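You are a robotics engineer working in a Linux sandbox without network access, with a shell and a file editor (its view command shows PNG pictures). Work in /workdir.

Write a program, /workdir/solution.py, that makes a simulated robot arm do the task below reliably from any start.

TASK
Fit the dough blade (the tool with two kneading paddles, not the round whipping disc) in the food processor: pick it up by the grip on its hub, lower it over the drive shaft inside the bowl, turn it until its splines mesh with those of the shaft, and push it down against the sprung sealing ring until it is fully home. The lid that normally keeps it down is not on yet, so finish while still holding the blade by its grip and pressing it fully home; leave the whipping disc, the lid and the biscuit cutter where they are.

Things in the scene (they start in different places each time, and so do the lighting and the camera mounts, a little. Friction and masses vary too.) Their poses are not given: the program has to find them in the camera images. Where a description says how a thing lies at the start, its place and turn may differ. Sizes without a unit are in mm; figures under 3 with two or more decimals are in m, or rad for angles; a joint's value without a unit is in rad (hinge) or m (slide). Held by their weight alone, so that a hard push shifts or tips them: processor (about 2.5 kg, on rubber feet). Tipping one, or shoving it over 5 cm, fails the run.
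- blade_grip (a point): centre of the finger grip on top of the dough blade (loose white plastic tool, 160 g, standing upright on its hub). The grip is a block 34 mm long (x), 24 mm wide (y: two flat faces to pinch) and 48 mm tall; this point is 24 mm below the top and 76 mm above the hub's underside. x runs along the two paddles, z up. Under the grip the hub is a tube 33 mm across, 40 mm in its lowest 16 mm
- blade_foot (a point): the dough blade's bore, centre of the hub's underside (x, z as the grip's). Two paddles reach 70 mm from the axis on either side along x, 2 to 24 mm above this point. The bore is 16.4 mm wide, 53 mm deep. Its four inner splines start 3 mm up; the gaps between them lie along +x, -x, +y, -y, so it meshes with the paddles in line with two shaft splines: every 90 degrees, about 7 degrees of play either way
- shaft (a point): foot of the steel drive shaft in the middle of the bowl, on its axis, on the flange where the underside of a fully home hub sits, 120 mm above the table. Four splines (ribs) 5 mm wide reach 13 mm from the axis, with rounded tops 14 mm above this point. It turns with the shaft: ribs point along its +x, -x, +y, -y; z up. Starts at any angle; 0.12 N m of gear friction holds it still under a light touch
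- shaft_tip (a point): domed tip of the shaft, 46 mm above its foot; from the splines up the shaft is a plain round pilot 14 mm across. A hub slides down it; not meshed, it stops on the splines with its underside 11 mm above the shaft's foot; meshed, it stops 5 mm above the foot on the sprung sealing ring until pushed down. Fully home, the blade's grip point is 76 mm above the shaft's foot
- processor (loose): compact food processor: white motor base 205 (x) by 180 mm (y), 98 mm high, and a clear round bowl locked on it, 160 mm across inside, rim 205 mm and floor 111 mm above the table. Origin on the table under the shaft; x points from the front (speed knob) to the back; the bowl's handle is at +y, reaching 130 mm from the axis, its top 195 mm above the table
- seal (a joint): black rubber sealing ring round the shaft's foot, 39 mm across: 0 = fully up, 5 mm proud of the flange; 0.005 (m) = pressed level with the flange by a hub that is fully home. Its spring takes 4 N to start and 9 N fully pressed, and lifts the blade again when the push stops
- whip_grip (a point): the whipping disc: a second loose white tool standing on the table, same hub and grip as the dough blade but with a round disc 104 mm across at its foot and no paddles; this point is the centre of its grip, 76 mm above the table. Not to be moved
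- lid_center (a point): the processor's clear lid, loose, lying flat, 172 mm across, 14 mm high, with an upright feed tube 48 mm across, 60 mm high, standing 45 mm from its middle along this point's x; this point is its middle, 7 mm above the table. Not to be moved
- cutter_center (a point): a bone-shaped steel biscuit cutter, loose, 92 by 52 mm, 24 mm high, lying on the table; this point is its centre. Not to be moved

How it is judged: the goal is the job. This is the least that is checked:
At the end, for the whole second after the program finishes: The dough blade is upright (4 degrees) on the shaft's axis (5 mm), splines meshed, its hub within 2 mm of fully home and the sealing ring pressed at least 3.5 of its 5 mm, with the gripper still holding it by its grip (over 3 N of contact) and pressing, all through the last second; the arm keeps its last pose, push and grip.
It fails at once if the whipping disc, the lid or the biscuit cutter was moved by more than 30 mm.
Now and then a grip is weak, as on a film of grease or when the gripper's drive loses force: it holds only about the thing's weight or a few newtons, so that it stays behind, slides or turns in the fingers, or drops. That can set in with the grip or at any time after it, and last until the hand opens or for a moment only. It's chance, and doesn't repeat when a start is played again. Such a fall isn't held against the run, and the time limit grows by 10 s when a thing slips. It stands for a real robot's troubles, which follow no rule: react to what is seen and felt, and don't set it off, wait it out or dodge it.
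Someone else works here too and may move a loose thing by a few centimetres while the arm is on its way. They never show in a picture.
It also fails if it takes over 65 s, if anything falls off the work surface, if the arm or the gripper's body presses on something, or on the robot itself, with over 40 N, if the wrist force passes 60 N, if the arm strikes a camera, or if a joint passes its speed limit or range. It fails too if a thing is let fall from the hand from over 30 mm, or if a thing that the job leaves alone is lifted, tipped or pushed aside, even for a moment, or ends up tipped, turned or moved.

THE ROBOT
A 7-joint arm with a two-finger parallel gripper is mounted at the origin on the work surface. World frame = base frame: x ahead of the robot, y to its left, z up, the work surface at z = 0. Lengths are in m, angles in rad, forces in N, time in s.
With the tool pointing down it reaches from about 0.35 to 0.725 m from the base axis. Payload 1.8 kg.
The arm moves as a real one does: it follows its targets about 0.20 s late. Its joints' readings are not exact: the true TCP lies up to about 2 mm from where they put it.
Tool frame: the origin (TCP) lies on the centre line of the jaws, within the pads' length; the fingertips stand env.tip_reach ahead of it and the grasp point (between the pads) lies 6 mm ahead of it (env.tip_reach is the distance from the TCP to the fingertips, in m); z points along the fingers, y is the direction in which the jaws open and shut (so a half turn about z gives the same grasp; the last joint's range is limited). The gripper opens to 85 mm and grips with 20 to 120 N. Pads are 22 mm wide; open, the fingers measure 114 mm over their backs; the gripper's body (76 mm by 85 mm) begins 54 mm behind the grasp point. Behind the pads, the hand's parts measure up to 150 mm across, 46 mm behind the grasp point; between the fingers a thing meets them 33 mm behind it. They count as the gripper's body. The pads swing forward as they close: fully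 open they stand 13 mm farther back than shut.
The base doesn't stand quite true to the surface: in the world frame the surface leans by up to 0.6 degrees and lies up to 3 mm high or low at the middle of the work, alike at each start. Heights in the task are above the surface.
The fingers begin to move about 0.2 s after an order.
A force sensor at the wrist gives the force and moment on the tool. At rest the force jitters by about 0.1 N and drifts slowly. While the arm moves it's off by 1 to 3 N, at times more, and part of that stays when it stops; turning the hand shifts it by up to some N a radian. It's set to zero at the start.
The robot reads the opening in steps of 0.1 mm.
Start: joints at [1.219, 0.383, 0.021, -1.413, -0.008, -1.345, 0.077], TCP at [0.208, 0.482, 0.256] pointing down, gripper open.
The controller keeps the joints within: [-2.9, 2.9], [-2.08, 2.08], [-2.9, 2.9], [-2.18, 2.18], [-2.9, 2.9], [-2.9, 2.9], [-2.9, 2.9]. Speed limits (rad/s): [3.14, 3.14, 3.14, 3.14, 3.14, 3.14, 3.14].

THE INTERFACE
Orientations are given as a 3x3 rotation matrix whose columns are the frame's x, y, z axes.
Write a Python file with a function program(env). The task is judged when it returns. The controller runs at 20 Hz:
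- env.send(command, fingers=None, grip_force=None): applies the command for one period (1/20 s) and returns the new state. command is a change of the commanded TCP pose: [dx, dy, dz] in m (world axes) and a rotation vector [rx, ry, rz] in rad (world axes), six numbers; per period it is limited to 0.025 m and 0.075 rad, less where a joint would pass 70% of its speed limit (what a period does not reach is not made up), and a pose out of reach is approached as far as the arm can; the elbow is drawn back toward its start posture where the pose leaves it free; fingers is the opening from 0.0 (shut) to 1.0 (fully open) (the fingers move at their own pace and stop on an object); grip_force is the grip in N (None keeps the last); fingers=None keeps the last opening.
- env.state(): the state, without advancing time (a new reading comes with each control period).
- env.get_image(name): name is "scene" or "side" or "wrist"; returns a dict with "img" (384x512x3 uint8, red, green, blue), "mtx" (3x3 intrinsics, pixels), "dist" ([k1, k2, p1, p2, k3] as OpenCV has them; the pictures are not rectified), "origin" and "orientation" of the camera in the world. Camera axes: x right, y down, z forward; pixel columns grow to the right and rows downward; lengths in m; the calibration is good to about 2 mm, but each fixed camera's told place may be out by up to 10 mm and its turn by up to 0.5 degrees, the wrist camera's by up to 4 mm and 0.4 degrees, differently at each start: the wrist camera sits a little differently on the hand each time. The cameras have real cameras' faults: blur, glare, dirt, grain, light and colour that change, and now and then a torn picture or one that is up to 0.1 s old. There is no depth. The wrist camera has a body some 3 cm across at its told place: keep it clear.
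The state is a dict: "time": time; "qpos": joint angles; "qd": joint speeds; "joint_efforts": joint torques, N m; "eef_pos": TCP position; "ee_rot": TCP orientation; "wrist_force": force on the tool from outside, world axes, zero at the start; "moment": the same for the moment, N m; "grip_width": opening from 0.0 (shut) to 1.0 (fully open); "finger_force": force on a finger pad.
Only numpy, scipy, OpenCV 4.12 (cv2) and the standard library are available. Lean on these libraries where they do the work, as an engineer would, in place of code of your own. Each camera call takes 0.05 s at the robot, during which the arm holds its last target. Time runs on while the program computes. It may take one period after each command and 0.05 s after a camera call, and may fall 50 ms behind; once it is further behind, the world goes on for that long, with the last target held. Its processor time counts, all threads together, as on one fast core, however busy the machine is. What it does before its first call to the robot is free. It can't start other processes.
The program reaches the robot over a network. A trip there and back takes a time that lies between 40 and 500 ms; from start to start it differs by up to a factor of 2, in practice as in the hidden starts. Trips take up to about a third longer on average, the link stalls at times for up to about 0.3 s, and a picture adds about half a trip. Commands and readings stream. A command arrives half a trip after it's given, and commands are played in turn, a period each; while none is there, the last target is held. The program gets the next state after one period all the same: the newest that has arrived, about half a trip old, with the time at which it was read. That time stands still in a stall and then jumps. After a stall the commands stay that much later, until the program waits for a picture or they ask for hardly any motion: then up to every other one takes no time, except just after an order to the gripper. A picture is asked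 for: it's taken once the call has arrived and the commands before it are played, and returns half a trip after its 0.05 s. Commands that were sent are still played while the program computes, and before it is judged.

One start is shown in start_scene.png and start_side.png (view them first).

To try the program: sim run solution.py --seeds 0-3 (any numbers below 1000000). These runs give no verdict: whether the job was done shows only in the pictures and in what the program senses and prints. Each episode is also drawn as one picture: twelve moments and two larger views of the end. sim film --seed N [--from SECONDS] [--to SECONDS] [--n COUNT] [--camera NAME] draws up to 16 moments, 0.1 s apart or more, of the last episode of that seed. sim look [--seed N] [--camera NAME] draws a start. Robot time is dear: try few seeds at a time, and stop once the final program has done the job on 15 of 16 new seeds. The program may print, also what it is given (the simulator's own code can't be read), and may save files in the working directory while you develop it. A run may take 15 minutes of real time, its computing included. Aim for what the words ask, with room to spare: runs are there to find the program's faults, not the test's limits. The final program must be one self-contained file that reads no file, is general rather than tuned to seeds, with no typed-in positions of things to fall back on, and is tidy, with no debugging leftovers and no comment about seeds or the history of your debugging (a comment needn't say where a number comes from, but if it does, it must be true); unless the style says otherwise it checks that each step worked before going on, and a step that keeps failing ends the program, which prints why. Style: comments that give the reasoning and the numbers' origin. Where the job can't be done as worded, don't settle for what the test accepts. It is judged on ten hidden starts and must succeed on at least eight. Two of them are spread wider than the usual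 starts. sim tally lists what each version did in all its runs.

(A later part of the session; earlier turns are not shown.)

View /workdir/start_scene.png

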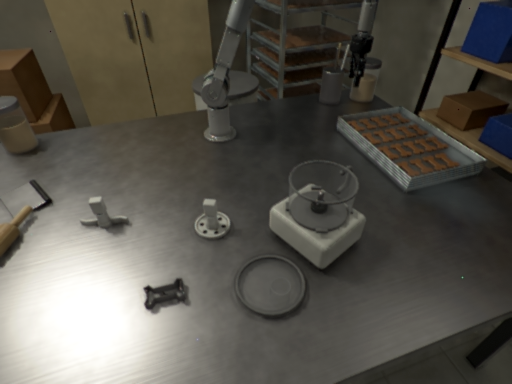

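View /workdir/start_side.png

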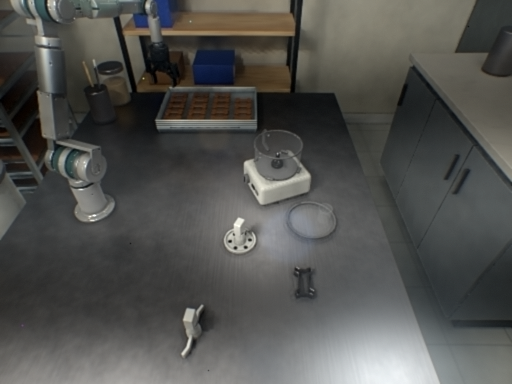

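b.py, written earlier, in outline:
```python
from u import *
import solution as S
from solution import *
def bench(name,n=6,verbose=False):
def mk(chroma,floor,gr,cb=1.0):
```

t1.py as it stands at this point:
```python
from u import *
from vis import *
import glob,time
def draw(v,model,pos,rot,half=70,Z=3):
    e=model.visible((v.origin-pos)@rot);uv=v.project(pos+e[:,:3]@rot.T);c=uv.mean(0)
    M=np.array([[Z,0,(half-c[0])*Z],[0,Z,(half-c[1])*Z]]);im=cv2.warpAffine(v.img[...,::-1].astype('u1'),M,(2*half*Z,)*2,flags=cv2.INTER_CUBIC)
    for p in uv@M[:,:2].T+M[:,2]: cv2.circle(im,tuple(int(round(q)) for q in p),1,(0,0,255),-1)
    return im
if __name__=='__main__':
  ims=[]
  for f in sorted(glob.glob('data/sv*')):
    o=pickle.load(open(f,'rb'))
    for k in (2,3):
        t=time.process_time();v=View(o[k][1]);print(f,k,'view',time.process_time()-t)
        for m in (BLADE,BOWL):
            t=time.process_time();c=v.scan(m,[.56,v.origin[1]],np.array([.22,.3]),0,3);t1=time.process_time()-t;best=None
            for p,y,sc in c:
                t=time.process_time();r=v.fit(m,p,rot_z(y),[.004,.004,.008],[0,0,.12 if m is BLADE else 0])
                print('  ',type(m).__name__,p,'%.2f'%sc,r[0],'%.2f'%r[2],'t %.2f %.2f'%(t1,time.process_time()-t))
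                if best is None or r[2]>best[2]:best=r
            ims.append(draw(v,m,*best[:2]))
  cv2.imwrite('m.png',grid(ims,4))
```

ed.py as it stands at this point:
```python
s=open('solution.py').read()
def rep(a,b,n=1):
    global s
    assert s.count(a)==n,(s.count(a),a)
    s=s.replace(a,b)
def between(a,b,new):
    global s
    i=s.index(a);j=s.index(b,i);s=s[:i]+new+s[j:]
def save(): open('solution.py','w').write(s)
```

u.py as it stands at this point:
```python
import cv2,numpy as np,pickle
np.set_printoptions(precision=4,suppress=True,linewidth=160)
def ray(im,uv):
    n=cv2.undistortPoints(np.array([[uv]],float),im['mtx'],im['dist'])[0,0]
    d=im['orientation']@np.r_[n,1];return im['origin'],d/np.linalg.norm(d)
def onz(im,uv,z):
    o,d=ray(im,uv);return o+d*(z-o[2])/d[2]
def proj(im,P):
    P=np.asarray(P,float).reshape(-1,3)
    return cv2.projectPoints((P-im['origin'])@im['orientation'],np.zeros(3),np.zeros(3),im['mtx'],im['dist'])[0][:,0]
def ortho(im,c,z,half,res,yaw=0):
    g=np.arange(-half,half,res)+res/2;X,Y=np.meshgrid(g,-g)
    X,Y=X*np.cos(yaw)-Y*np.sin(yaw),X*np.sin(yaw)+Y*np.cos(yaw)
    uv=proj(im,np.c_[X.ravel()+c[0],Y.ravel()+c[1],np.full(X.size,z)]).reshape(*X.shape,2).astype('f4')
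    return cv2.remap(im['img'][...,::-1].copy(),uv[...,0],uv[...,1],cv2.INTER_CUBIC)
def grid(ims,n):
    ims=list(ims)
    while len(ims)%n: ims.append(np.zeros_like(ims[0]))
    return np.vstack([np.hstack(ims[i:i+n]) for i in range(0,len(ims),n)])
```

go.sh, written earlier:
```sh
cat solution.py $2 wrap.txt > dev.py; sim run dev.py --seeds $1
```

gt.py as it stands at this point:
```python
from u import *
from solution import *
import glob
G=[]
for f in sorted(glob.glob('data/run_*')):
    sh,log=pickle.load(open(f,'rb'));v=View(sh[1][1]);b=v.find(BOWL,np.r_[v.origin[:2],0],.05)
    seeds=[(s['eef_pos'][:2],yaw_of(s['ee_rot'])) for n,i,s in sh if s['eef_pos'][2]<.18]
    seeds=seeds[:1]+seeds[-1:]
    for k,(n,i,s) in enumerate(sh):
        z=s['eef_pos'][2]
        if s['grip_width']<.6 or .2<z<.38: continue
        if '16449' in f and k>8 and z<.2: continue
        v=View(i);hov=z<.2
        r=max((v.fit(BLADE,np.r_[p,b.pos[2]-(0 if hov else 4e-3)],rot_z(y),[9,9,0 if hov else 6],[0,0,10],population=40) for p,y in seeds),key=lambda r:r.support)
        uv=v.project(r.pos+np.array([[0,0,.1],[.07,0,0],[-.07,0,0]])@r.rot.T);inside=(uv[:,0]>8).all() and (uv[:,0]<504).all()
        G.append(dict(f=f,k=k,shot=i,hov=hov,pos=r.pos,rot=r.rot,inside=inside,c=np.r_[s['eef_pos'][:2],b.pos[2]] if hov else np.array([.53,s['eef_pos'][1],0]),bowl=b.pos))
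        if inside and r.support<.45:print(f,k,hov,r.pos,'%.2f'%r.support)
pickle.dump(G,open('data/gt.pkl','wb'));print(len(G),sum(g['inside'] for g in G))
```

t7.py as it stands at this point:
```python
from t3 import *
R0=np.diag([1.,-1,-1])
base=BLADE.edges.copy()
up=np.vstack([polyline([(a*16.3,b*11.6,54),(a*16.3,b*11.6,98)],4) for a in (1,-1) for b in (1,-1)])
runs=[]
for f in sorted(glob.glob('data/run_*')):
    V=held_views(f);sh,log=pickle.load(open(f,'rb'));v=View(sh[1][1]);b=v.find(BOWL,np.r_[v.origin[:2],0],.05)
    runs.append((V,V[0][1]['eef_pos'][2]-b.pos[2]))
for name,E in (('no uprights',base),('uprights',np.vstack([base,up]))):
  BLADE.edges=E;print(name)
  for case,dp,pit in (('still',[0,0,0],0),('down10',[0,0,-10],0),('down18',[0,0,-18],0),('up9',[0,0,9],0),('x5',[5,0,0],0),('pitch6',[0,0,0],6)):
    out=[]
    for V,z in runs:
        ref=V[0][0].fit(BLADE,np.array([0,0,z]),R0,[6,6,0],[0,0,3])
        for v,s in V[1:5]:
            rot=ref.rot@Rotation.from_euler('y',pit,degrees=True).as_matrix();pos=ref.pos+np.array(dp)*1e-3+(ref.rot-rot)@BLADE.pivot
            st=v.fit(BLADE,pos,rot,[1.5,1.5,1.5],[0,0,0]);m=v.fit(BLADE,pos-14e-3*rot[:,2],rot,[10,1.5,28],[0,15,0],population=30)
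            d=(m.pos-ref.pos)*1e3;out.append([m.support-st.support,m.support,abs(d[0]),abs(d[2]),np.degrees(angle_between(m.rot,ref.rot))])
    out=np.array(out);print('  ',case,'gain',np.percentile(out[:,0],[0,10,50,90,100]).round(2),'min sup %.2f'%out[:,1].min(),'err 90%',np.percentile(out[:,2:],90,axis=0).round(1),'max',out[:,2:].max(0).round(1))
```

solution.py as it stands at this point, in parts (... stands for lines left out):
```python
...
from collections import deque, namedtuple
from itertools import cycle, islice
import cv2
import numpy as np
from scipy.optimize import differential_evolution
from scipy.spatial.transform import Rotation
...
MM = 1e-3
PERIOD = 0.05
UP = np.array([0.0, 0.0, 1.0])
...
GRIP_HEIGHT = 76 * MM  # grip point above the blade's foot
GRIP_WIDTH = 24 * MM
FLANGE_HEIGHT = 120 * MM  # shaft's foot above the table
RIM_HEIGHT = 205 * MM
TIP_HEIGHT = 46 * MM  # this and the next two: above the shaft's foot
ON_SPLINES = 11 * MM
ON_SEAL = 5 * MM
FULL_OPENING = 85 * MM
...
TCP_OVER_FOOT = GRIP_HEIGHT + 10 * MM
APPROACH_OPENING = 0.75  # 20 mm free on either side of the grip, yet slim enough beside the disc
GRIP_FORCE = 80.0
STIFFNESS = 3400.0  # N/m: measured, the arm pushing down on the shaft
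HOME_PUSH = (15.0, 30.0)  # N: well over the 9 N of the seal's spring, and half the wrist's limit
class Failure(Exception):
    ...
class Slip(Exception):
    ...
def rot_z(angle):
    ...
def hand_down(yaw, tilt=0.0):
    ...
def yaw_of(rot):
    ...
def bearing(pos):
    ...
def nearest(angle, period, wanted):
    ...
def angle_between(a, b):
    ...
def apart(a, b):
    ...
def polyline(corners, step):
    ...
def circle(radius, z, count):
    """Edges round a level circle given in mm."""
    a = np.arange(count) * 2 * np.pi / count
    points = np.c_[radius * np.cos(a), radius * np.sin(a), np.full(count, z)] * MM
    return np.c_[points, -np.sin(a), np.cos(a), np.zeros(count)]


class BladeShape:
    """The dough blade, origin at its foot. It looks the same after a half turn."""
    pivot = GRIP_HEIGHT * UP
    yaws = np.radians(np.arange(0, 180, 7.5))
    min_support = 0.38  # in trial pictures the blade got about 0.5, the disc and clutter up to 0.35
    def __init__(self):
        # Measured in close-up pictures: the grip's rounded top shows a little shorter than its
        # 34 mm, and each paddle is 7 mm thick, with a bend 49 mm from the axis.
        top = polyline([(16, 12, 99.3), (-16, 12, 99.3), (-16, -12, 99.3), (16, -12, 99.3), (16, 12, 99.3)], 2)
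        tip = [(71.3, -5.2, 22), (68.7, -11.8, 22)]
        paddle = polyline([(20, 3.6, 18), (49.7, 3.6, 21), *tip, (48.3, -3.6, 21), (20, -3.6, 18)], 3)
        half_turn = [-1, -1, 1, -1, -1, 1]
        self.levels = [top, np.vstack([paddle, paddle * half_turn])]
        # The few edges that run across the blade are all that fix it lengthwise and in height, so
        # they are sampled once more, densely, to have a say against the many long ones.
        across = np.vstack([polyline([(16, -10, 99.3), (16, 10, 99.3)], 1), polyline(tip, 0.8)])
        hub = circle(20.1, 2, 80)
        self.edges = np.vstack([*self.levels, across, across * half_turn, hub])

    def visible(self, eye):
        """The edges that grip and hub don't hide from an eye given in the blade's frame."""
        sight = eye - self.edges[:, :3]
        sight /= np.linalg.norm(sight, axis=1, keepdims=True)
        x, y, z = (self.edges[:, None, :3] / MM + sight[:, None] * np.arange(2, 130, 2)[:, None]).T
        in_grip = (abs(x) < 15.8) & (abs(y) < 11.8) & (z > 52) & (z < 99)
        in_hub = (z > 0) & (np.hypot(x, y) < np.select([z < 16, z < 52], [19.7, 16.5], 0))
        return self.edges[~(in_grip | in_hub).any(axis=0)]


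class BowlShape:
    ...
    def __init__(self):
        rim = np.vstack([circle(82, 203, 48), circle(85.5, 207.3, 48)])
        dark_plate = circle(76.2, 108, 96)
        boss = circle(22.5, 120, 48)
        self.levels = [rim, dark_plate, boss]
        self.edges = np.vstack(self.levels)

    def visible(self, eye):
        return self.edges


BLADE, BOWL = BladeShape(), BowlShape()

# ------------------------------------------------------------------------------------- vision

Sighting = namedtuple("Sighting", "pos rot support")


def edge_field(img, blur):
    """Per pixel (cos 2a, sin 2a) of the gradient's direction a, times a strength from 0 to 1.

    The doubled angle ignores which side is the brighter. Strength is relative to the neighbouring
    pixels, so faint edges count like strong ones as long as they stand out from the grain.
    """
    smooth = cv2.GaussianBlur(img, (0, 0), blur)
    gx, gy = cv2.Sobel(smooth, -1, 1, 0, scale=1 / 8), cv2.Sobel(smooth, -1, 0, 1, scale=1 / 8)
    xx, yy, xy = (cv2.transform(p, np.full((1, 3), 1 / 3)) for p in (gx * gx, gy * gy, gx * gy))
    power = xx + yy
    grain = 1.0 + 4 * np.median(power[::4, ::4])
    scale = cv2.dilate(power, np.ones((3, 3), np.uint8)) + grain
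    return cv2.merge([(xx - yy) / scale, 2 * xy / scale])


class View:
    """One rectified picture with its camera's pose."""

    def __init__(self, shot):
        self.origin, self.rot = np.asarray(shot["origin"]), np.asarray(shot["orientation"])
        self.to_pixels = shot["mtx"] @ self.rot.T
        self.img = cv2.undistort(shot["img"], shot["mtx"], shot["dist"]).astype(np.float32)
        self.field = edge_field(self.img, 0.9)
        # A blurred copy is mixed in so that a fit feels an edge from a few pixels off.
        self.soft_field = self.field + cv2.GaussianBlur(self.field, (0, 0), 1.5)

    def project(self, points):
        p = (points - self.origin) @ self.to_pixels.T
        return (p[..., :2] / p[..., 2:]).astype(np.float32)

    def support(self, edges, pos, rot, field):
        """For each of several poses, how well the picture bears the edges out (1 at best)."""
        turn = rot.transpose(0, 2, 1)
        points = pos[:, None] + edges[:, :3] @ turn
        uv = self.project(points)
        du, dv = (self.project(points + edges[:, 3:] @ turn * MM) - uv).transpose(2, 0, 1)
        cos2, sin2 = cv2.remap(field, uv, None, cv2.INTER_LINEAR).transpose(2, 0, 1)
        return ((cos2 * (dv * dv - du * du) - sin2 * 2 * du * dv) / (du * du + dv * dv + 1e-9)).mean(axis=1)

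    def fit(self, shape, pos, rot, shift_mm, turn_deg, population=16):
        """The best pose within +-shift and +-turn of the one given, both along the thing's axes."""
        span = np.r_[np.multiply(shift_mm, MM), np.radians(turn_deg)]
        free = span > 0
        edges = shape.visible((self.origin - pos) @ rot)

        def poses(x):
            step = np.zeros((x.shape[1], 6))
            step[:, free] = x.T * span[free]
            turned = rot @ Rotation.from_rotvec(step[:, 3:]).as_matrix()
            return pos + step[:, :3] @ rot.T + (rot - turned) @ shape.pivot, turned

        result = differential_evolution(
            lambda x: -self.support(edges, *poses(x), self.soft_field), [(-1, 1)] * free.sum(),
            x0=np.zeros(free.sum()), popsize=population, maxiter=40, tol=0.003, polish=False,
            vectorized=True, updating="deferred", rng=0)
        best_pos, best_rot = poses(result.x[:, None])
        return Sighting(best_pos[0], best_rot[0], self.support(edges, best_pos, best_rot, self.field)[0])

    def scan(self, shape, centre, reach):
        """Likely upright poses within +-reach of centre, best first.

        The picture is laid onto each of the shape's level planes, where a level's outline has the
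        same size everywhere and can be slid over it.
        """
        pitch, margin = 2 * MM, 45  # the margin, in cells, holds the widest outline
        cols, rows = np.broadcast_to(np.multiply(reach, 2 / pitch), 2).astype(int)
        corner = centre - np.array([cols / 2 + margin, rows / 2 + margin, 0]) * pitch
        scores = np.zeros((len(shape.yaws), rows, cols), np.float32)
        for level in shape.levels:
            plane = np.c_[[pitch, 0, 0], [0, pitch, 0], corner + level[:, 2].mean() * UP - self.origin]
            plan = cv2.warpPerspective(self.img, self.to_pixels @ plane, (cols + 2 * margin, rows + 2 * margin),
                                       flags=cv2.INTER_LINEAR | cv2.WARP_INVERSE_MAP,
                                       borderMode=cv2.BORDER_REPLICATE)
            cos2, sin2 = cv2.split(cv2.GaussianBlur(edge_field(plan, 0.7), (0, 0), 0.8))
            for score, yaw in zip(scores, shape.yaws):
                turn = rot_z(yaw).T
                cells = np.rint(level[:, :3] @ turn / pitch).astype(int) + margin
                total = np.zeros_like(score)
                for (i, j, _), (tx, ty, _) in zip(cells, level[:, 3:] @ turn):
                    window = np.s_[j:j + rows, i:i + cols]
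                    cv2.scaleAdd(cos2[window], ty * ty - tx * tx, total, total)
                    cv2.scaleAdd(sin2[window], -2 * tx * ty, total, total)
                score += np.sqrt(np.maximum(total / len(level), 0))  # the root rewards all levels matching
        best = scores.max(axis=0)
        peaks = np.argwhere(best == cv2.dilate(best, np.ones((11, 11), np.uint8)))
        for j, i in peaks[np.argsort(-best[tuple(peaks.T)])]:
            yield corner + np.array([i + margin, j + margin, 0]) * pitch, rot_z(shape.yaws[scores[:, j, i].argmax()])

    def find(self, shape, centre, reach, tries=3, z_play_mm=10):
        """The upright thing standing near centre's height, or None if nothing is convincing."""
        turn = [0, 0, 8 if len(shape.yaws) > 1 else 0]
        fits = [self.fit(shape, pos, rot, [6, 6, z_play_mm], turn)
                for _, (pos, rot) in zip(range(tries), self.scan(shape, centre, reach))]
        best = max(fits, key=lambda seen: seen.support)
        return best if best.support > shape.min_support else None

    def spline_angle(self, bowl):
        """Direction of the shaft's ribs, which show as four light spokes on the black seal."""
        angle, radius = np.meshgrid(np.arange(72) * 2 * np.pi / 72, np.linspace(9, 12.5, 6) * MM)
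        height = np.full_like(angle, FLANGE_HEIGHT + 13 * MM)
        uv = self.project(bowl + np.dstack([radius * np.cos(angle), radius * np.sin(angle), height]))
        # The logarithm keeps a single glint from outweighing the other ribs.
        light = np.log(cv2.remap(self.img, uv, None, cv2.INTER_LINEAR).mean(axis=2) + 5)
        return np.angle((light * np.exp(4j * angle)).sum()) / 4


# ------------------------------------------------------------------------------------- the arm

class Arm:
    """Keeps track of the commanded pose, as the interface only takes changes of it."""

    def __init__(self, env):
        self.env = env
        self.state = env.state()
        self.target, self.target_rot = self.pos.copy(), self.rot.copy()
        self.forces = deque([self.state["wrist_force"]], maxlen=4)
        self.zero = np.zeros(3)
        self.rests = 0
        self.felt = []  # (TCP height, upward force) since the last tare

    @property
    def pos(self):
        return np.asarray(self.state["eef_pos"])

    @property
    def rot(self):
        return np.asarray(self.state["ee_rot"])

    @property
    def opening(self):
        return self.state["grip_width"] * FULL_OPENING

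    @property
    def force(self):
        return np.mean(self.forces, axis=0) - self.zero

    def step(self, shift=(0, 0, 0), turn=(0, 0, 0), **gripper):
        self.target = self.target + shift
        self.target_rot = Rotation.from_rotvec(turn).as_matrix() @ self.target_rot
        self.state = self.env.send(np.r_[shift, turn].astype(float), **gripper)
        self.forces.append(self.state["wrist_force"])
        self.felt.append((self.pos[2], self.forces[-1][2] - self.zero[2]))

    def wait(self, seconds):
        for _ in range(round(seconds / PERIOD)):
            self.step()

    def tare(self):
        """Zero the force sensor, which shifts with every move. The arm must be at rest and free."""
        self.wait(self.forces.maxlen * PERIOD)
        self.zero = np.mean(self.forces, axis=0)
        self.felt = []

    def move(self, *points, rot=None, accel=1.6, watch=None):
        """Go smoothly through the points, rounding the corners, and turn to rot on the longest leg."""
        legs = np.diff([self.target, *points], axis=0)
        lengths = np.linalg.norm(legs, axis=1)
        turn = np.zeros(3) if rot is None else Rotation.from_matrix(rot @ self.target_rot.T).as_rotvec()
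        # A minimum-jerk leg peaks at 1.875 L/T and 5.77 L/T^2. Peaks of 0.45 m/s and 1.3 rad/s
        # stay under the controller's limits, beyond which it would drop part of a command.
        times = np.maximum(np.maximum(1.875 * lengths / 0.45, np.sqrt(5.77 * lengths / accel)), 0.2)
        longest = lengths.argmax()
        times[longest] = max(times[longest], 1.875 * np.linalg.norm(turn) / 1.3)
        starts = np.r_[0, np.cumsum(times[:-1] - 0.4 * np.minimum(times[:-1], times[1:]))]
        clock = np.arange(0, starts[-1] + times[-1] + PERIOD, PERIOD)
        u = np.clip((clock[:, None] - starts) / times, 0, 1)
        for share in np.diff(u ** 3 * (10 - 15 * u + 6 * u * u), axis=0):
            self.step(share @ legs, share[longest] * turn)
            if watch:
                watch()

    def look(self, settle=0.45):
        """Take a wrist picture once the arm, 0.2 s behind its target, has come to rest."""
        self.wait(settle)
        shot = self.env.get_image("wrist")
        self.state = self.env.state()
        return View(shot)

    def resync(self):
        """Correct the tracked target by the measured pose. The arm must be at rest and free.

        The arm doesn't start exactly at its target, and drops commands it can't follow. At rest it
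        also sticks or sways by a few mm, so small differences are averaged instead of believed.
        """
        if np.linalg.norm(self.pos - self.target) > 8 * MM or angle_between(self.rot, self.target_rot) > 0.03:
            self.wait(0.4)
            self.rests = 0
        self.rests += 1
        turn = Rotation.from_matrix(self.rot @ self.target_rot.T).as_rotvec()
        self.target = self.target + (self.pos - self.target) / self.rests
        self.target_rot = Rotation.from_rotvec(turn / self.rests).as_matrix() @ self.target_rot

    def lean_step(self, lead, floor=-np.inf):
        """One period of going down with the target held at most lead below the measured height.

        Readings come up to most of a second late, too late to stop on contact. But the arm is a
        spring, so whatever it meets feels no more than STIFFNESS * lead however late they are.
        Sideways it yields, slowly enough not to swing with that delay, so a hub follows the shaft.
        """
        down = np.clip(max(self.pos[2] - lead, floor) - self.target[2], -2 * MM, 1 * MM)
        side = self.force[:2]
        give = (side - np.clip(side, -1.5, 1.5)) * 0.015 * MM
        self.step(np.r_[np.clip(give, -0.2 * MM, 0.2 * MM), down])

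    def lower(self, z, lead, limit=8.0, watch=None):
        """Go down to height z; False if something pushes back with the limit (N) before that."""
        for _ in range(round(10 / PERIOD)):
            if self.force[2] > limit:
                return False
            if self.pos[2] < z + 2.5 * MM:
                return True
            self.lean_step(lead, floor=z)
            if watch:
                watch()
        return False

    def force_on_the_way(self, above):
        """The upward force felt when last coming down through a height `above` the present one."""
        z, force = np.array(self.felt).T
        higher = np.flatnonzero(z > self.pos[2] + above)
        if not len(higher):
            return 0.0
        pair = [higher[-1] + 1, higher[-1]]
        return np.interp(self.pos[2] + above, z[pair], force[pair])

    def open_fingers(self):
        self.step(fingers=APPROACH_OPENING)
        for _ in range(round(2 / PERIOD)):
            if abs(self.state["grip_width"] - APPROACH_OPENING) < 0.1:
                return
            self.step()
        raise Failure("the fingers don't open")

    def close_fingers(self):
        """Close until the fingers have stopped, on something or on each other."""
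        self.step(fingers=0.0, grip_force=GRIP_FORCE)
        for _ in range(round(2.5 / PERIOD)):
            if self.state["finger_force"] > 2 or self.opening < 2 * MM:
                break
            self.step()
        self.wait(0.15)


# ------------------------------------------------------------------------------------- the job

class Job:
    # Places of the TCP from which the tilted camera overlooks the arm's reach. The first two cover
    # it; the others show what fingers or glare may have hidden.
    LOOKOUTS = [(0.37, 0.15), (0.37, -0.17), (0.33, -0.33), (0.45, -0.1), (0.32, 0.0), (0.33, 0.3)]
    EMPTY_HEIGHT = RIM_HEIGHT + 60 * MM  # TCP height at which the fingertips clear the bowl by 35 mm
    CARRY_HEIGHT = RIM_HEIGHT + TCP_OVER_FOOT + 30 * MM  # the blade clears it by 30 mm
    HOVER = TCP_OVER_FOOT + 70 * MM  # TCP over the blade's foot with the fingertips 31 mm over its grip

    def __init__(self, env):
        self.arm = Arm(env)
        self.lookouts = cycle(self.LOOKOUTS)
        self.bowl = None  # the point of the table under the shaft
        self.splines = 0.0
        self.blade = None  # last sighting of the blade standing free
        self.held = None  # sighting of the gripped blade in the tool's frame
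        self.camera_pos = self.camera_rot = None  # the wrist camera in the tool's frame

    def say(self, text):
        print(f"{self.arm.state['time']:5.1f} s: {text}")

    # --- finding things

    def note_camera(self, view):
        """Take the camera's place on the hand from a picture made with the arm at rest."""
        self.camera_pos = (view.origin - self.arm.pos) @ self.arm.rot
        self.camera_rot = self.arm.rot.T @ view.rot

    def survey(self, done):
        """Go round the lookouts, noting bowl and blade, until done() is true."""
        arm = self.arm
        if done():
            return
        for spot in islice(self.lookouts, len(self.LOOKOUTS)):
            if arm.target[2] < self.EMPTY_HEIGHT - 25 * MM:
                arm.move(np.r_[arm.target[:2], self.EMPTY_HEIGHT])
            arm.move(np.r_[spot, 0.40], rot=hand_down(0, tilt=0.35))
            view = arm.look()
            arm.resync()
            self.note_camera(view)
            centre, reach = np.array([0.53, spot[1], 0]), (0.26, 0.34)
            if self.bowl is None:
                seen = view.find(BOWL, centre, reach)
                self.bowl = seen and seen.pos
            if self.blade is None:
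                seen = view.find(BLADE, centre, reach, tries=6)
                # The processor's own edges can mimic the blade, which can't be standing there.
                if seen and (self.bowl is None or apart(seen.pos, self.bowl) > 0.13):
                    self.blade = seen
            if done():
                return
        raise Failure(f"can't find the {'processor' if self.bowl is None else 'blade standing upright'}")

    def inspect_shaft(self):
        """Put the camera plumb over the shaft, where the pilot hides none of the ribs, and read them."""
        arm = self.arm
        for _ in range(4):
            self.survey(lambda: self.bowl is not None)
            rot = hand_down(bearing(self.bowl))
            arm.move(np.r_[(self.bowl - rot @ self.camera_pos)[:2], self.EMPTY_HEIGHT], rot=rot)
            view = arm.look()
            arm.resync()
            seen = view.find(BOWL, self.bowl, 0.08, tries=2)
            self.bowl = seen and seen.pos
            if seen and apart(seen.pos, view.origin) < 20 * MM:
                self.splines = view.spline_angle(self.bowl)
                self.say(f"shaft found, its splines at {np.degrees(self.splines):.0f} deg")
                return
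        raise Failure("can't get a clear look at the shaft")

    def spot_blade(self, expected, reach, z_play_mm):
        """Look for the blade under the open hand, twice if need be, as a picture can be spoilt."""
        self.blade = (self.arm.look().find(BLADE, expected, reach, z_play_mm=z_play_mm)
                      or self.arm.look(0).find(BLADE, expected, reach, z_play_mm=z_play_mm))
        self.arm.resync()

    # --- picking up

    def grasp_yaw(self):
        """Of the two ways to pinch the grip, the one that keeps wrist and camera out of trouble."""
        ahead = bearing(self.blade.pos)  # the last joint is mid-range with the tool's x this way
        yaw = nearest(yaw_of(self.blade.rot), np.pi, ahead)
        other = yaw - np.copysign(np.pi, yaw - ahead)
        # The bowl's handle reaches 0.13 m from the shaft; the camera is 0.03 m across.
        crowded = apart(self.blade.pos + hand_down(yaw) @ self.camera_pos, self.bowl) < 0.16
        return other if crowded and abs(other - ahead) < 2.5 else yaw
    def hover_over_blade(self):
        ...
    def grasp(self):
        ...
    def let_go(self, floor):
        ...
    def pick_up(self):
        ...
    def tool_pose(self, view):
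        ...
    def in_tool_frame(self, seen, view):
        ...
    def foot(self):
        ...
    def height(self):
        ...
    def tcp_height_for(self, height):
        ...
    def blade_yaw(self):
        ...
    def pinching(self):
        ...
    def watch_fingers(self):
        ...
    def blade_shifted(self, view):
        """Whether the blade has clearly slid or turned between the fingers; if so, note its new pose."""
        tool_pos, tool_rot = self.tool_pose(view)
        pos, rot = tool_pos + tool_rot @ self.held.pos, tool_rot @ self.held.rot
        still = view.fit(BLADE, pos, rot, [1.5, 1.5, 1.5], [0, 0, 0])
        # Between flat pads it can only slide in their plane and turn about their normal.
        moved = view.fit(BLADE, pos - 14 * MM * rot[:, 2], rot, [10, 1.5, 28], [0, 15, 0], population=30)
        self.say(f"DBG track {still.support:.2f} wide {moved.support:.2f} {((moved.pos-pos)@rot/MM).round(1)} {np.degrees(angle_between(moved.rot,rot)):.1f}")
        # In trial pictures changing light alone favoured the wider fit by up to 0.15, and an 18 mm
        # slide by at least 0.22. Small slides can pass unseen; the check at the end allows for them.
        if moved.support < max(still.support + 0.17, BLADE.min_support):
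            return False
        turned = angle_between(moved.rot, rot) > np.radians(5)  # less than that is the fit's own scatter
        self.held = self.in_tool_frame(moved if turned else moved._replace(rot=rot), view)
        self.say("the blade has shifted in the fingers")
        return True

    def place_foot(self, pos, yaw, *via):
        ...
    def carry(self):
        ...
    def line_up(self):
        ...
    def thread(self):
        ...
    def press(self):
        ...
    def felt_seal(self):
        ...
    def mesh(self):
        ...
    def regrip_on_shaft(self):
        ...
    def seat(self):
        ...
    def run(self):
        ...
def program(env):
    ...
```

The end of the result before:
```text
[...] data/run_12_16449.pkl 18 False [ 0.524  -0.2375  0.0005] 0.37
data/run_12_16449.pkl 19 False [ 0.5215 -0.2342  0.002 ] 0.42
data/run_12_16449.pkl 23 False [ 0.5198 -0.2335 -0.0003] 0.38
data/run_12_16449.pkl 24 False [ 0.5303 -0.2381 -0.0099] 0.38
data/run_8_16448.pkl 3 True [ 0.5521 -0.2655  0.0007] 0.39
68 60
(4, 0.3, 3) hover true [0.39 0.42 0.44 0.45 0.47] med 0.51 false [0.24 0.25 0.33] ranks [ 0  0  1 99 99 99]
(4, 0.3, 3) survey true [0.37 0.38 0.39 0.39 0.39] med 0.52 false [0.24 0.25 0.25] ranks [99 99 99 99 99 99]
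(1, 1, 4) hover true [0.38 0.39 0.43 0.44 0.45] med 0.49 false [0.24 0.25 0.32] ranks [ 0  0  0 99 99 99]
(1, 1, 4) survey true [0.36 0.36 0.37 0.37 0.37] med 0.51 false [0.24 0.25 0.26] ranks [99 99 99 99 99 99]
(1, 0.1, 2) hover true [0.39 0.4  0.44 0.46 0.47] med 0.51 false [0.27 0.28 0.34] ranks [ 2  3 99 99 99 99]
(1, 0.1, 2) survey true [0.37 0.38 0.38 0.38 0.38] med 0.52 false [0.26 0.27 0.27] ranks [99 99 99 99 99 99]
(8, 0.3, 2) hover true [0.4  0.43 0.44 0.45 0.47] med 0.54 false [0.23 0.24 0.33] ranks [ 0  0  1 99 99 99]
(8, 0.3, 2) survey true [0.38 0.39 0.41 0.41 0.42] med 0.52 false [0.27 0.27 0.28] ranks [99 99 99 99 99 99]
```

```bash
cd /workdir; cat > b2.py <<'E'
from b import *
import sys,inspect,textwrap,time
step,hub,mode,chroma=eval(sys.argv[1])
S.edge_field=mk(chroma,.3,2.5)
S.BLADE.yaws=np.radians(np.arange(0,180,step))
if hub: S.BLADE.levels=S.BLADE.levels+[circle(20.1,2,40)]
src=textwrap.dedent(inspect.getsource(S.View.scan))
if mode=='lin': src=src.replace("np.sqrt(np.maximum(total / len(level), 0))","total")
if mode=='lin2': src=src.replace("np.sqrt(np.maximum(total / len(level), 0))","total/len(level)**.5")
if mode=='off': src=src.replace("total / len(level), 0))","total / len(level)+.15, 0))")
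exec(src,S.__dict__);S.View.scan=S.scan
bench(sys.argv[1],n=3)
E
for a in "4,0,'sqrt',6" "4,1,'sqrt',6" "4,1,'lin',6" "4,1,'off',6"; do python3 b2.py $a & done; wait; for a in "4,0,'lin',6" "6,1,'lin',6" "3,1,'lin',6" "4,1,'lin',1"; do python3 b2.py $a & done; wait
```

```text
4,0,'sqrt',6 hover true [0.39 0.44 0.44 0.44 0.48] med 0.52 false [0.19 0.23 0.24] ranks [ 0  0  2 99 99 99]
4,0,'sqrt',6 survey true [0.38 0.38 0.4  0.4  0.41] med 0.52 false [0.26 0.26 0.26] ranks [99 99 99 99 99 99]
4,1,'lin',6 hover true [0.39 0.44 0.44 0.44 0.48] med 0.52 false [0.19 0.23 0.24] ranks [ 0  0  0  1 99 99]
4,1,'lin',6 survey true [0.38 0.38 0.4  0.4  0.41] med 0.52 false [0.25 0.26 0.26] ranks [99 99 99 99 99 99]
4,1,'sqrt',6 hover true [0.39 0.44 0.44 0.44 0.48] med 0.52 false [0.2  0.23 0.24] ranks [ 0  0  0  0  3 99]
4,1,'sqrt',6 survey true [0.38 0.38 0.4  0.4  0.41] med 0.52 false [0.25 0.25 0.26] ranks [99 99 99 99 99 99]
4,1,'off',6 hover true [0.39 0.44 0.44 0.44 0.48] med 0.52 false [0.23 0.23 0.24] ranks [ 0  0  0  0  5 99]
4,1,'off',6 survey true [0.38 0.38 0.4  0.4  0.41] med 0.52 false [0.25 0.26 0.26] ranks [99 99 99 99 99 99]
6,1,'lin',6 hover true [0.39 0.44 0.44 0.44 0.48] med 0.52 false [0.23 0.24 0.24] ranks [ 0  0  0  0 99 99]
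6,1,'lin',6 survey true [0.38 0.38 0.4  0.4  0.41] med 0.52 false [0.25 0.26 0.26] ranks [99 99 99 99 99 99]
4,0,'lin',6 hover true [0.39 0.44 0.44 0.44 0.48] med 0.52 false [0.19 0.2  0.23] ranks [ 0  0  5 99 99 99]
4,0,'lin',6 survey true [0.38 0.38 0.4  0.4  0.41] med 0.52 false [0.25 0.26 0.26] ranks [99 99 99 99 99 99]
4,1,'lin',1 hover true [0.39 0.4  0.44 0.45 0.46] med 0.50 false [0.22 0.23 0.26] ranks [ 0  0  1  2 99 99]
4,1,'lin',1 survey true [0.37 0.37 0.38 0.38 0.38] med 0.52 false [0.26 0.26 0.27] ranks [99 99 99 99 99 99]
3,1,'lin',6 hover true [0.39 0.44 0.44 0.44 0.48] med 0.52 false [0.23 0.23 0.24] ranks [ 0  0  0  0 99 99]
3,1,'lin',6 survey true [0.38 0.38 0.4  0.4  0.41] med 0.52 false [0.25 0.25 0.26] ranks [99 99 99 99 99 99]
```

```bash
cd /workdir; cat > t8.py <<'E'
from b import *
from t1 import draw
S.edge_field=mk(6,.3,2.5)
ims=[];f2=[]
for g in G:
    if '16449' in g['f'] and g['k'] in (2,4,6,7):
        v=S.View(g['shot']);ims.append(draw(v,BLADE,g['pos'],g['rot'],45 if not g['hov'] else 90,5 if not g['hov'] else 2.5) if 0 else cv2.resize(draw(v,BLADE,g['pos'],g['rot'],45 if not g['hov'] else 90,5),(450,450)))
        fl=v.field;hsv=np.dstack([(np.arctan2(fl[...,1],fl[...,0])+np.pi)*90/np.pi,np.full(fl.shape[:2],255),np.hypot(fl[...,0],fl[...,1])*255]).astype('u1');v.img=cv2.cvtColor(hsv,cv2.COLOR_HSV2RGB)
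        class M: visible=lambda s,e:BLADE.edges[[0,-1,100,150]]
        f2.append(cv2.resize(draw(v,M(),g['pos'],g['rot'],45 if not g['hov'] else 90,5),(450,450)))
cv2.imwrite('m.png',grid(ims+f2,4))
E
python3 t8.py
```

View /workdir/m.png

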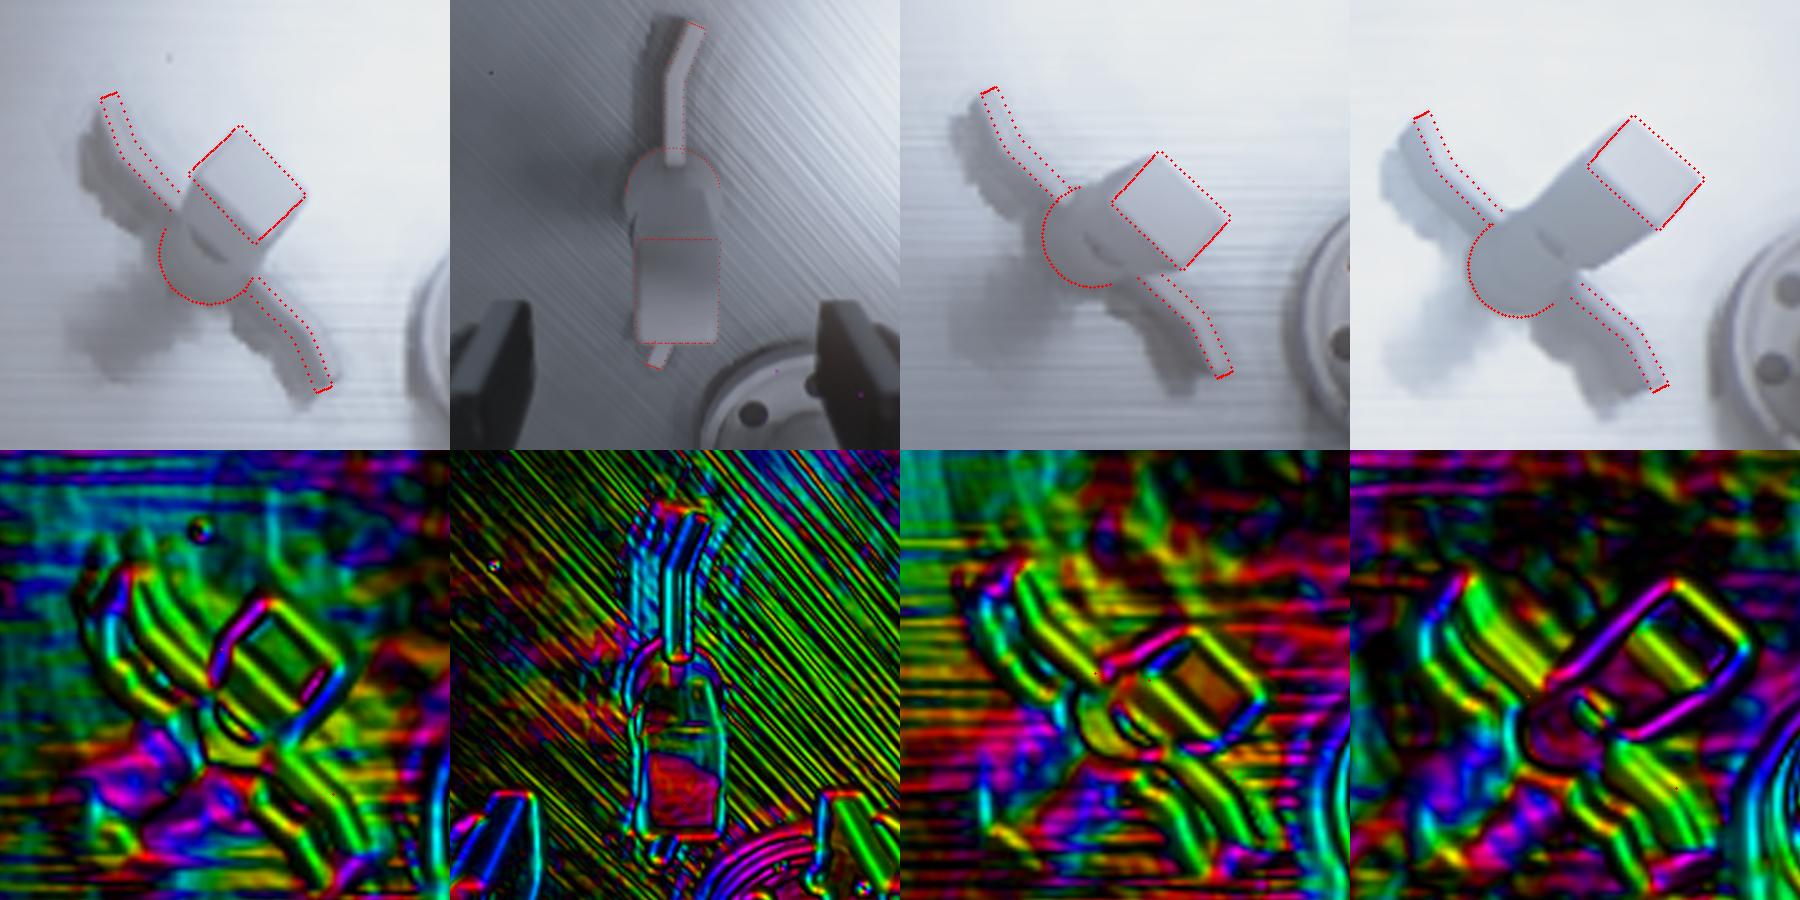

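```bash
cd /workdir; cat > t9.py <<'E'
from b import *
S.edge_field=mk(6,.3,2.5)
S.BLADE.yaws=np.radians(np.arange(0,180,5));S.BLADE.levels=S.BLADE.levels+[circle(20.1,2,40)]
for g in G:
    if not g['inside']: continue
    v=S.View(g['shot']);h=g['hov']
    C=[c for _,c in zip(range(12),v.scan(S.BLADE,g['c'],.08 if h else (.26,.34)))]
    L=[(i,((p-g['pos'])*1e3).round(),round(np.degrees(nearest(yaw_of(r)-yaw_of(g['rot']),np.pi,0)))) for i,(p,r) in enumerate(C) if apart(p,g['pos'])<.03]
    if not L or L[0][0]>0 or np.hypot(*L[0][1][:2])>6: print(g['f'],g['k'],h,g['pos'],L)
E
python3 t9.py
```

```text
data/run_10_18772.pkl 0 False [ 0.4497 -0.2397 -0.0026] []
data/run_10_9191.pkl 3 False [ 0.4553 -0.3249 -0.012 ] [(0, array([-3.,  8., 12.]), 3)]
data/run_11_9190.pkl 0 False [ 0.5001 -0.1999 -0.0114] [(0, array([-2.,  9., 11.]), -2)]
data/run_12_11521.pkl 3 False [ 0.6156 -0.3227 -0.0091] [(0, array([-6.,  7.,  9.]), -2)]
data/run_12_16449.pkl 0 False [ 0.5198 -0.2337 -0.0001] []
data/run_12_16449.pkl 4 True [ 0.5232 -0.24    0.0001] [(0, array([-12.,  -8.,   0.]), 78), (3, array([6., 6., 0.]), 18), (10, array([22., 18.,  0.]), 43)]
data/run_12_16449.pkl 5 True [ 0.5234 -0.2398  0.0001] [(1, array([-12.,  -9.,   0.]), 78), (2, array([6., 7., 0.]), 18)]
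data/run_12_16449.pkl 11 False [ 0.52   -0.2338 -0.0009] []
data/run_12_16449.pkl 23 False [ 0.5198 -0.2335 -0.0003] []
data/run_13_11405.pkl 0 False [ 0.5644 -0.2132 -0.0134] []
data/run_13_11405.pkl 2 False [ 0.5645 -0.2134 -0.0135] []
data/run_13_11405.pkl 3 False [ 0.5673 -0.2098 -0.0134] [(0, array([-5.,  6., 13.]), 0)]
data/run_8_16448.pkl 0 False [ 0.5681 -0.2495 -0.0089] []
data/run_9_9189.pkl 0 False [ 0.5271 -0.2777 -0.0105] []
data/run_9_9189.pkl 3 False [ 0.5293 -0.2743 -0.0104] [(0, array([-3.,  6., 10.]), 1)]
```

```bash
cd /workdir; cp solution.py old/v3.py; cat > e5.py <<'E'
from ed import *
rep("np.arange(0, 180, 7.5)","np.arange(0, 180, 5)")
between("        self.levels = [top, np.vstack([paddle","    def visible",'''        self.levels = [top, np.vstack([paddle, paddle * half_turn]), circle(20.1, 2, 40)]
        # The paddles' tips and the hub's rim are the sharp edges that fix the blade lengthwise, so
        # they are sampled once more to have a say against the many long edges.
        ends = polyline(tip, 0.6)
        self.edges = np.vstack([*self.levels, ends, ends * half_turn, circle(20.1, 2, 56)])

''')
rep('''BLADE, BOWL = BladeShape(), BowlShape()''','''class DiscShape:
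    """The whipping disc's rim, which tells it from the blade: their grips and hubs are alike."""
    pivot = np.zeros(3)
    edges = circle(52, 6, 96)
    min_support = 0.35

    def visible(self, eye):
        return self.edges


BLADE, BOWL, DISC = BladeShape(), BowlShape(), DiscShape()''')
rep('''    smooth = cv2.GaussianBlur(img, (0, 0), blur)
''','''    smooth = cv2.GaussianBlur(img, (0, 0), blur)
''')
rep("grain = 1.0 + 4 * np.median","grain = 0.3 + 2.5 * np.median")
rep('''        self.img = cv2.undistort(shot["img"], shot["mtx"], shot["dist"]).astype(np.float32)
''','''        img = cv2.undistort(shot["img"], shot["mtx"], shot["dist"]).astype(np.float32)
        self.grey = cv2.transform(img, np.full((1, 3), 1 / 3))
        # Where plastic and steel are equally bright they still differ in tint, so tint is boosted.
        self.img = self.grey[..., None] + 6 * cv2.GaussianBlur(img - self.grey[..., None], (0, 0), 1)
''')
rep("cv2.remap(self.img, uv, None, cv2.INTER_LINEAR).mean(axis=2) + 5","cv2.remap(self.grey, uv, None, cv2.INTER_LINEAR) + 5")
between("            plane = np.c_[[pitch","            cos2, sin2 = cv2.split",'''            # Sampled at twice the resolution and then halved, so the table's brushing doesn't alias.
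            plane = np.c_[[pitch / 2, 0, 0], [0, pitch / 2, 0], corner + level[:, 2].mean() * UP - self.origin]
            plan = cv2.pyrDown(cv2.warpPerspective(
                self.img, self.to_pixels @ plane, (2 * (cols + 2 * margin), 2 * (rows + 2 * margin)),
                flags=cv2.INTER_LINEAR | cv2.WARP_INVERSE_MAP, borderMode=cv2.BORDER_REPLICATE))
''')
rep("edge_field(plan, 0.7)","edge_field(plan, 0.5)")
rep("np.ones((11, 11), np.uint8)","np.ones((7, 7), np.uint8)")
between("    def find(self","    def spline_angle",'''    def find(self, shape, centre, reach, tries=3, z_play_mm=10, guesses=()):
        """The upright thing standing near centre's height, or None if nothing is convincing."""
        turn = [0, 0, 10 if len(shape.yaws) > 1 else 0]
        starts = [*guesses, *islice(self.scan(shape, centre, reach), tries)]
        fits = [self.fit(shape, pos, rot, [9, 9, z_play_mm], turn, population=24) for pos, rot in starts]
        for seen in sorted(fits, key=lambda fit: -fit.support):
            if seen.support > shape.min_support and not (shape is BLADE and self.shows_disc(seen.pos)):
                return seen
        return None

    def shows_disc(self, pos):
        return self.fit(DISC, pos, np.eye(3), [12, 12, 8], [0, 0, 0]).support > DISC.min_support

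''')
rep("(0.26, 0.34)","(0.26, 0.42)")
rep("min_support = 0.38  # in trial pictures the blade got about 0.5, the disc and clutter up to 0.35","min_support = 0.34  # in trial pictures the blade got 0.38 or more, clutter up to 0.3")
between("    def spot_blade(self","    # --- picking up",'''    def spot_blade(self, expected, reach, z_play_mm):
        """Look for the blade under the open hand, twice if need be, as a picture can be spoilt."""
        arm = self.arm
        guesses = [(expected, rot_z(yaw_of(arm.target_rot)))]
        for settle in (0.45, 0):
            self.blade = arm.look(settle).find(BLADE, expected, reach, 4, z_play_mm, guesses)
            if self.blade:
                break
        arm.resync()

''')
save()
E
python3 e5.py; cat > b3.py <<'E'
from u import *
import solution as S,sys,time
from solution import *
G=pickle.load(open('data/gt.pkl','rb'))
h=sys.argv[1]=='h';T=[];F=[];D=[];W=[];miss=[];tt=[]
for g in G:
    if g['hov']!=h: continue
    t=time.process_time();v=View(g['shot']);zp=0 if h else 10;reach=.08 if h else (.26,.42)
    r=v.find(BLADE,g['c'],reach,4 if h else 6,zp);tt.append(time.process_time()-t)
    if r and apart(r.pos,g['pos'])<.012: T.append(r.support);D.append(v.fit(DISC,r.pos,np.eye(3),[12,12,8],[0,0,0]).support)
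    elif r or (g['inside'] and abs(g['pos'][1]-g['c'][1])<.41): miss.append((g['f'],g['k'],r and (r.pos.round(3),r.support,g['pos'].round(3))))
    fs=[v.fit(BLADE,p,r,[9,9,zp],[0,0,10],24) for p,r in islice(v.scan(BLADE,g['c'],.14 if h else reach),8)]
    F.append(max([f.support for f in fs if apart(f.pos,g['pos'])>.04]+[0]))
    DISC.levels=[DISC.edges];DISC.yaws=[0];DISC.min_support=0;w=v.find(DISC,g['c'],.16 if h else reach,3);DISC.min_support=.35;W.append(w.support)
print(sys.argv[1],'n',len(T),'true',np.sort(T)[:6].round(2),'false',np.sort(F)[-5:].round(2),'disc@blade',np.sort(D)[-4:].round(2),'disc',np.sort(W).round(2),'t',np.mean(tt));print(miss)
E
python3 b3.py h & python3 b3.py s & (sed -i 's/for name,E in .*/for name,E in (("now",base),):/; s/for f in sorted(glob.glob(.data.run_\*.)):/for f in sorted(set(glob.glob("data\/run_*"))-{"data\/run_12_16449.pkl"}):/; s/^        for v,s in V\[1:5\]:/        if case=="still":print("x %.1f"%(ref.pos[0]*1e3),end=" ")\n&/' t7.py; python3 t7.py); wait
```

```text
h n 24 true [0.43 0.43 0.46 0.49 0.49 0.5 ] false [0.22 0.22 0.23 0.26 0.27] disc@blade [0.07 0.07 0.08 0.1 ] disc [0.17 0.22 0.22 0.23 0.23 0.23 0.24 0.24 0.24 0.25 0.25 0.27 0.27 0.29 0.29 0.3  0.31 0.32 0.33 0.34 0.39 0.4  0.4  0.44 0.51 0.67] t 0.21516693323076902
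[('data/run_12_16449.pkl', 4, None), ('data/run_12_16449.pkl', 5, None)]
now
x 0.4 x 0.9 x 0.2 x 0.5 x -0.1 x 0.3 x 1.2 x -0.0 x 3.2 x 1.5 x 1.3 x -0.0 x 0.6 x 0.1 x 0.0    still gain [-0.    0.    0.02  0.06  0.09] min sup 0.37 err 90% [1.3 3.5 2.8] max [1.6 5.3 3.7]
   down10 gain [0.07 0.12 0.17 0.24 0.3 ] min sup 0.37 err 90% [1.2 3.3 2.7] max [1.7 5.5 3.6]
   down18 gain [0.16 0.21 0.27 0.35 0.44] min sup 0.37 err 90% [1.3 3.5 2.7] max [1.6 7.4 3.5]
   up9 gain [-0.03  0.01  0.08  0.14  0.19] min sup 0.36 err 90% [1.2 3.2 2.6] max [1.7 6.6 3.3]
   x5 gain [0.14 0.18 0.24 0.31 0.32] min sup 0.37 err 90% [1.3 3.8 3. ] max [13.2 10.5 12.6]
   pitch6 gain [0.11 0.15 0.23 0.31 0.37] min sup 0.32 err 90% [1.3 3.4 2.9] max [1.7 7.  3.6]
s n 34 true [0.38 0.38 0.38 0.38 0.39 0.4 ] false [0.29 0.29 0.29 0.3  0.34] disc@blade [0.07 0.08 0.08 0.1 ] disc [0.24 0.26 0.27 0.27 0.3  0.33 0.34 0.35 0.36 0.36 0.36 0.37 0.37 0.38 0.39 0.4  0.51 0.52 0.53 0.53 0.53 0.53 0.54 0.56 0.57 0.58 0.59 0.59 0.61 0.62 0.62
 0.68 0.68 0.71 0.71 0.72 0.73 0.73 0.73 0.77 0.78 0.79] t 0.6590445383809522
[('data/run_11_18938.pkl', 0, None)]
```

```bash
cd /workdir; cat > e6.py <<'E'
from ed import *
rep("    min_support = 0.35\n","    min_support = 0.22  # in trial pictures a disc in view got 0.3 or more, the blade up to 0.1\n")
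rep("min_support = 0.34  # in trial pictures the blade got 0.38 or more, clutter up to 0.3","min_support = 0.35  # in trial pictures the blade got 0.38 or more, clutter up to 0.34")
rep("""wider fit by up to 0.15, and an 18 mm
        # slide by at least 0.22.""","""wider fit by up to 0.09, and an 18 mm
        # slide by at least 0.16.""")
rep("still.support + 0.17, BLADE.min_support","still.support + 0.13, 0.3")
rep("apart(seen.pos, self.bowl) > 0.13","apart(seen.pos, self.bowl) > 0.17")
rep("np.linalg.norm(turn) / 1.3","np.linalg.norm(turn) / 1.2");rep("and 1.3 rad/s","and 1.2 rad/s")
save()
E
python3 e6.py
cat > inj_a.txt <<'E'

_sa=View.spline_angle
View.spline_angle=lambda s,b:_sa(s,b)+np.radians(35)
E
cat > inj_b.txt <<'E'

_lu=Job.line_up
_n=[0]
def lu(s):
    _lu(s);_n[0]+=1
    if _n[0]==1: s.arm.move(s.arm.target+[0.005,0.006,0])
Job.line_up=lu
_sa=View.spline_angle
View.spline_angle=lambda s,b:_sa(s,b)-np.radians(14)
E
cat > inj_c.txt <<'E'

_lu=Job.line_up
_n=[0]
def lu(s):
    _lu(s);_n[0]+=1
    if _n[0]==1:
        s.arm.wait(.5);s.arm.step(fingers=.4);s.arm.wait(.5);s.arm.step(fingers=0)
Job.line_up=lu
E
cat > inj_d.txt <<'E'

_ca=Job.carry
_n=[0]
def ca(s):
    _n[0]+=1
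    if _n[0]==1:
        s.arm.step(fingers=.4);s.arm.move(s.arm.target+[0,0,.06]);s.arm.step(fingers=0)
    _ca(s)
Job.carry=ca
E
sh go.sh 15 inj_a.txt; sh go.sh 21 inj_b.txt; sh go.sh 22 inj_c.txt; sh go.sh 23 inj_d.txt
```

```text
seed 15: ran (29.05 s, 1.44 s of it while the program computed)
  peaks (forces smoothed over 0.04 s; joint_speed as a share of its limit): {'wrist_N': 24.89, 'joint_speed': 0.38}
  printed:
      4.8 s: shaft found, its splines at 44 deg
     12.1 s: DBG grip 23.1 mm, 80 N, foot [ 2.  -3.3 86. ], 0.50 hover 0.43
     13.2 s: DBG track 0.50 wide 0.51 [-0.4 -0.1 -3.4] 2.7
     13.2 s: blade in hand
     16.8 s: DBG track 0.51 wide 0.52 [-0.7 -0.4 -3.5] 0.4
     16.8 s: DBG bowl [ 5.066e+02  2.776e+02 -1.000e-01] 0.42 miss 2.0
     18.3 s: DBG track 0.53 wide 0.55 [-1.  -0.3 -3.6] 0.2
     18.3 s: DBG bowl [507.1 277.4  -0. ] 0.40 miss 0.6
     22.1 s: DBG push [-2.5 -0.8 15.8] height 9.4 seal -0.1
     22.1 s: the hub stands on the splines: turning it
     27.1 s: DBG push [-4.4 -2.4 23.3] height -1.1 seal 9.0
     27.4 s: DBG track 0.59 wide 0.61 [-1.   0.   1.8] 0.8
     27.6 s: the blade is home, pressed with 25 N
    data/run_23_26596.pkl
seed 15 drawn, picture: /workdir/pics/film_23_15.png
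1 run
seed 21: ran (27.6 s, 1.46 s of it while the program computed)
  peaks (forces smoothed over 0.04 s; joint_speed as a share of its limit): {'wrist_N': 24.91, 'joint_speed': 0.41}
  printed:
      5.1 s: shaft found, its splines at 22 deg
     13.1 s: DBG grip 23.0 mm, 80 N, foot [ 0.5  0.  85.8], 0.51 hover 0.47
     14.3 s: DBG track 0.51 wide 0.55 [-0.1  0.  -2.7] 0.9
     14.3 s: blade in hand
     18.4 s: DBG track 0.63 wide 0.64 [ 1.2 -0.  -0.7] 2.0
     18.4 s: DBG bowl [646.6 137.1  -0. ] 0.45 miss 1.0
     19.9 s: DBG track 0.65 wide 0.66 [ 1.1 -0.1 -1.1] 2.1
     19.9 s: DBG bowl [6.466e+02 1.370e+02 3.000e-01] 0.41 miss 0.0
     25.5 s: DBG push [-10.3  -2.1  23.2] height 0.4 seal 9.3
     25.8 s: DBG track 0.68 wide 0.69 [-0.1 -0.1 -1.5] 0.2
     26.1 s: the blade is home, pressed with 24 N
    data/run_24_27543.pkl
seed 21 drawn, picture: /workdir/pics/film_24_21.png
1 run
seed 22: ran (29.13 s, 1.67 s of it while the program computed)
  peaks (forces smoothed over 0.04 s; joint_speed as a share of its limit): {'wrist_N': 23.38, 'joint_speed': 0.58}
  printed:
      5.2 s: shaft found, its splines at -5 deg
     12.0 s: DBG grip 23.0 mm, 80 N, foot [-0.1  0.7 85.6], 0.64 hover 0.60
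     13.2 s: DBG track 0.66 wide 0.67 [0.8 0.  0.2] 2.0
     13.2 s: blade in hand
     16.3 s: DBG track 0.54 wide 0.55 [ 0.5  0.3 -1.1] 0.4
     16.3 s: DBG bowl [549.6 192.8  -3.1] 0.46 miss 1.4
     17.8 s: DBG track 0.58 wide 0.58 [ 1.1  0.3 -0.1] 2.5
     17.8 s: DBG bowl [549.5 192.6  -2.7] 0.43 miss 0.4
     19.7 s: the fingers have shut: the blade has dropped
     25.9 s: DBG grip 23.1 mm, 78 N, foot [-0.1  0.5 86. ], 0.55 hover 0.62
     27.1 s: DBG push [-3.5 -0.9 20.1] height 2.8 seal 5.3
     27.4 s: DBG track 0.55 wide 0.60 [-0.7 -0.1 -4.6] 0.2
     27.7 s: the blade is home, pressed with 23 N
    data/run_25_28526.pkl
seed 22 drawn, picture: /workdir/pics/film_25_22.png
1 run
seed 23: ran (40.5 s, 3.13 s of it while the program computed)
  peaks (forces smoothed over 0.04 s; joint_speed as a share of its limit): {'wrist_N': 18.77, 'joint_speed': 0.55}; upsets: ['blade was moved 27 mm at 9.6 s']
  printed:
      5.0 s: shaft found, its splines at -31 deg
     16.7 s: DBG grip 23.1 mm, 79 N, foot [ 0.8  0.7 85.7], 0.58 hover 0.60
     17.8 s: DBG track 0.65 wide 0.66 [-0.  -0.  -0.5] 0.3
     17.8 s: blade in hand
     18.9 s: the fingers have shut: the blade has dropped
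     28.1 s: DBG grip 23.1 mm, 79 N, foot [ 0.9  0.6 86. ], 0.58 hover 0.60
     29.2 s: DBG track 0.65 wide 0.65 [ 0.1 -0.  -0.7] 0.0
     29.2 s: blade in hand
     32.9 s: DBG track 0.55 wide 0.55 [ 0.1 -0.3 -1.5] 0.1
     32.9 s: DBG bowl [673.5 246.7   1.9] 0.41 miss 1.1
     34.3 s: DBG track 0.59 wide 0.59 [-0.1 -0.2 -1.3] 0.2
     34.3 s: DBG bowl [673.2 247.3   1.7] 0.38 miss 1.3
     38.6 s: DBG push [-1.6  3.7 16.9] height -0.2 seal 7.5
     38.8 s: DBG track 0.67 wide 0.67 [-0.2 -0.1 -0.7] 0.2
     39.1 s: the blade is home, pressed with 19 N
    data/run_26_29616.pkl
seed 23 drawn, picture: /workdir/pics/film_26_23.png
1 run
```

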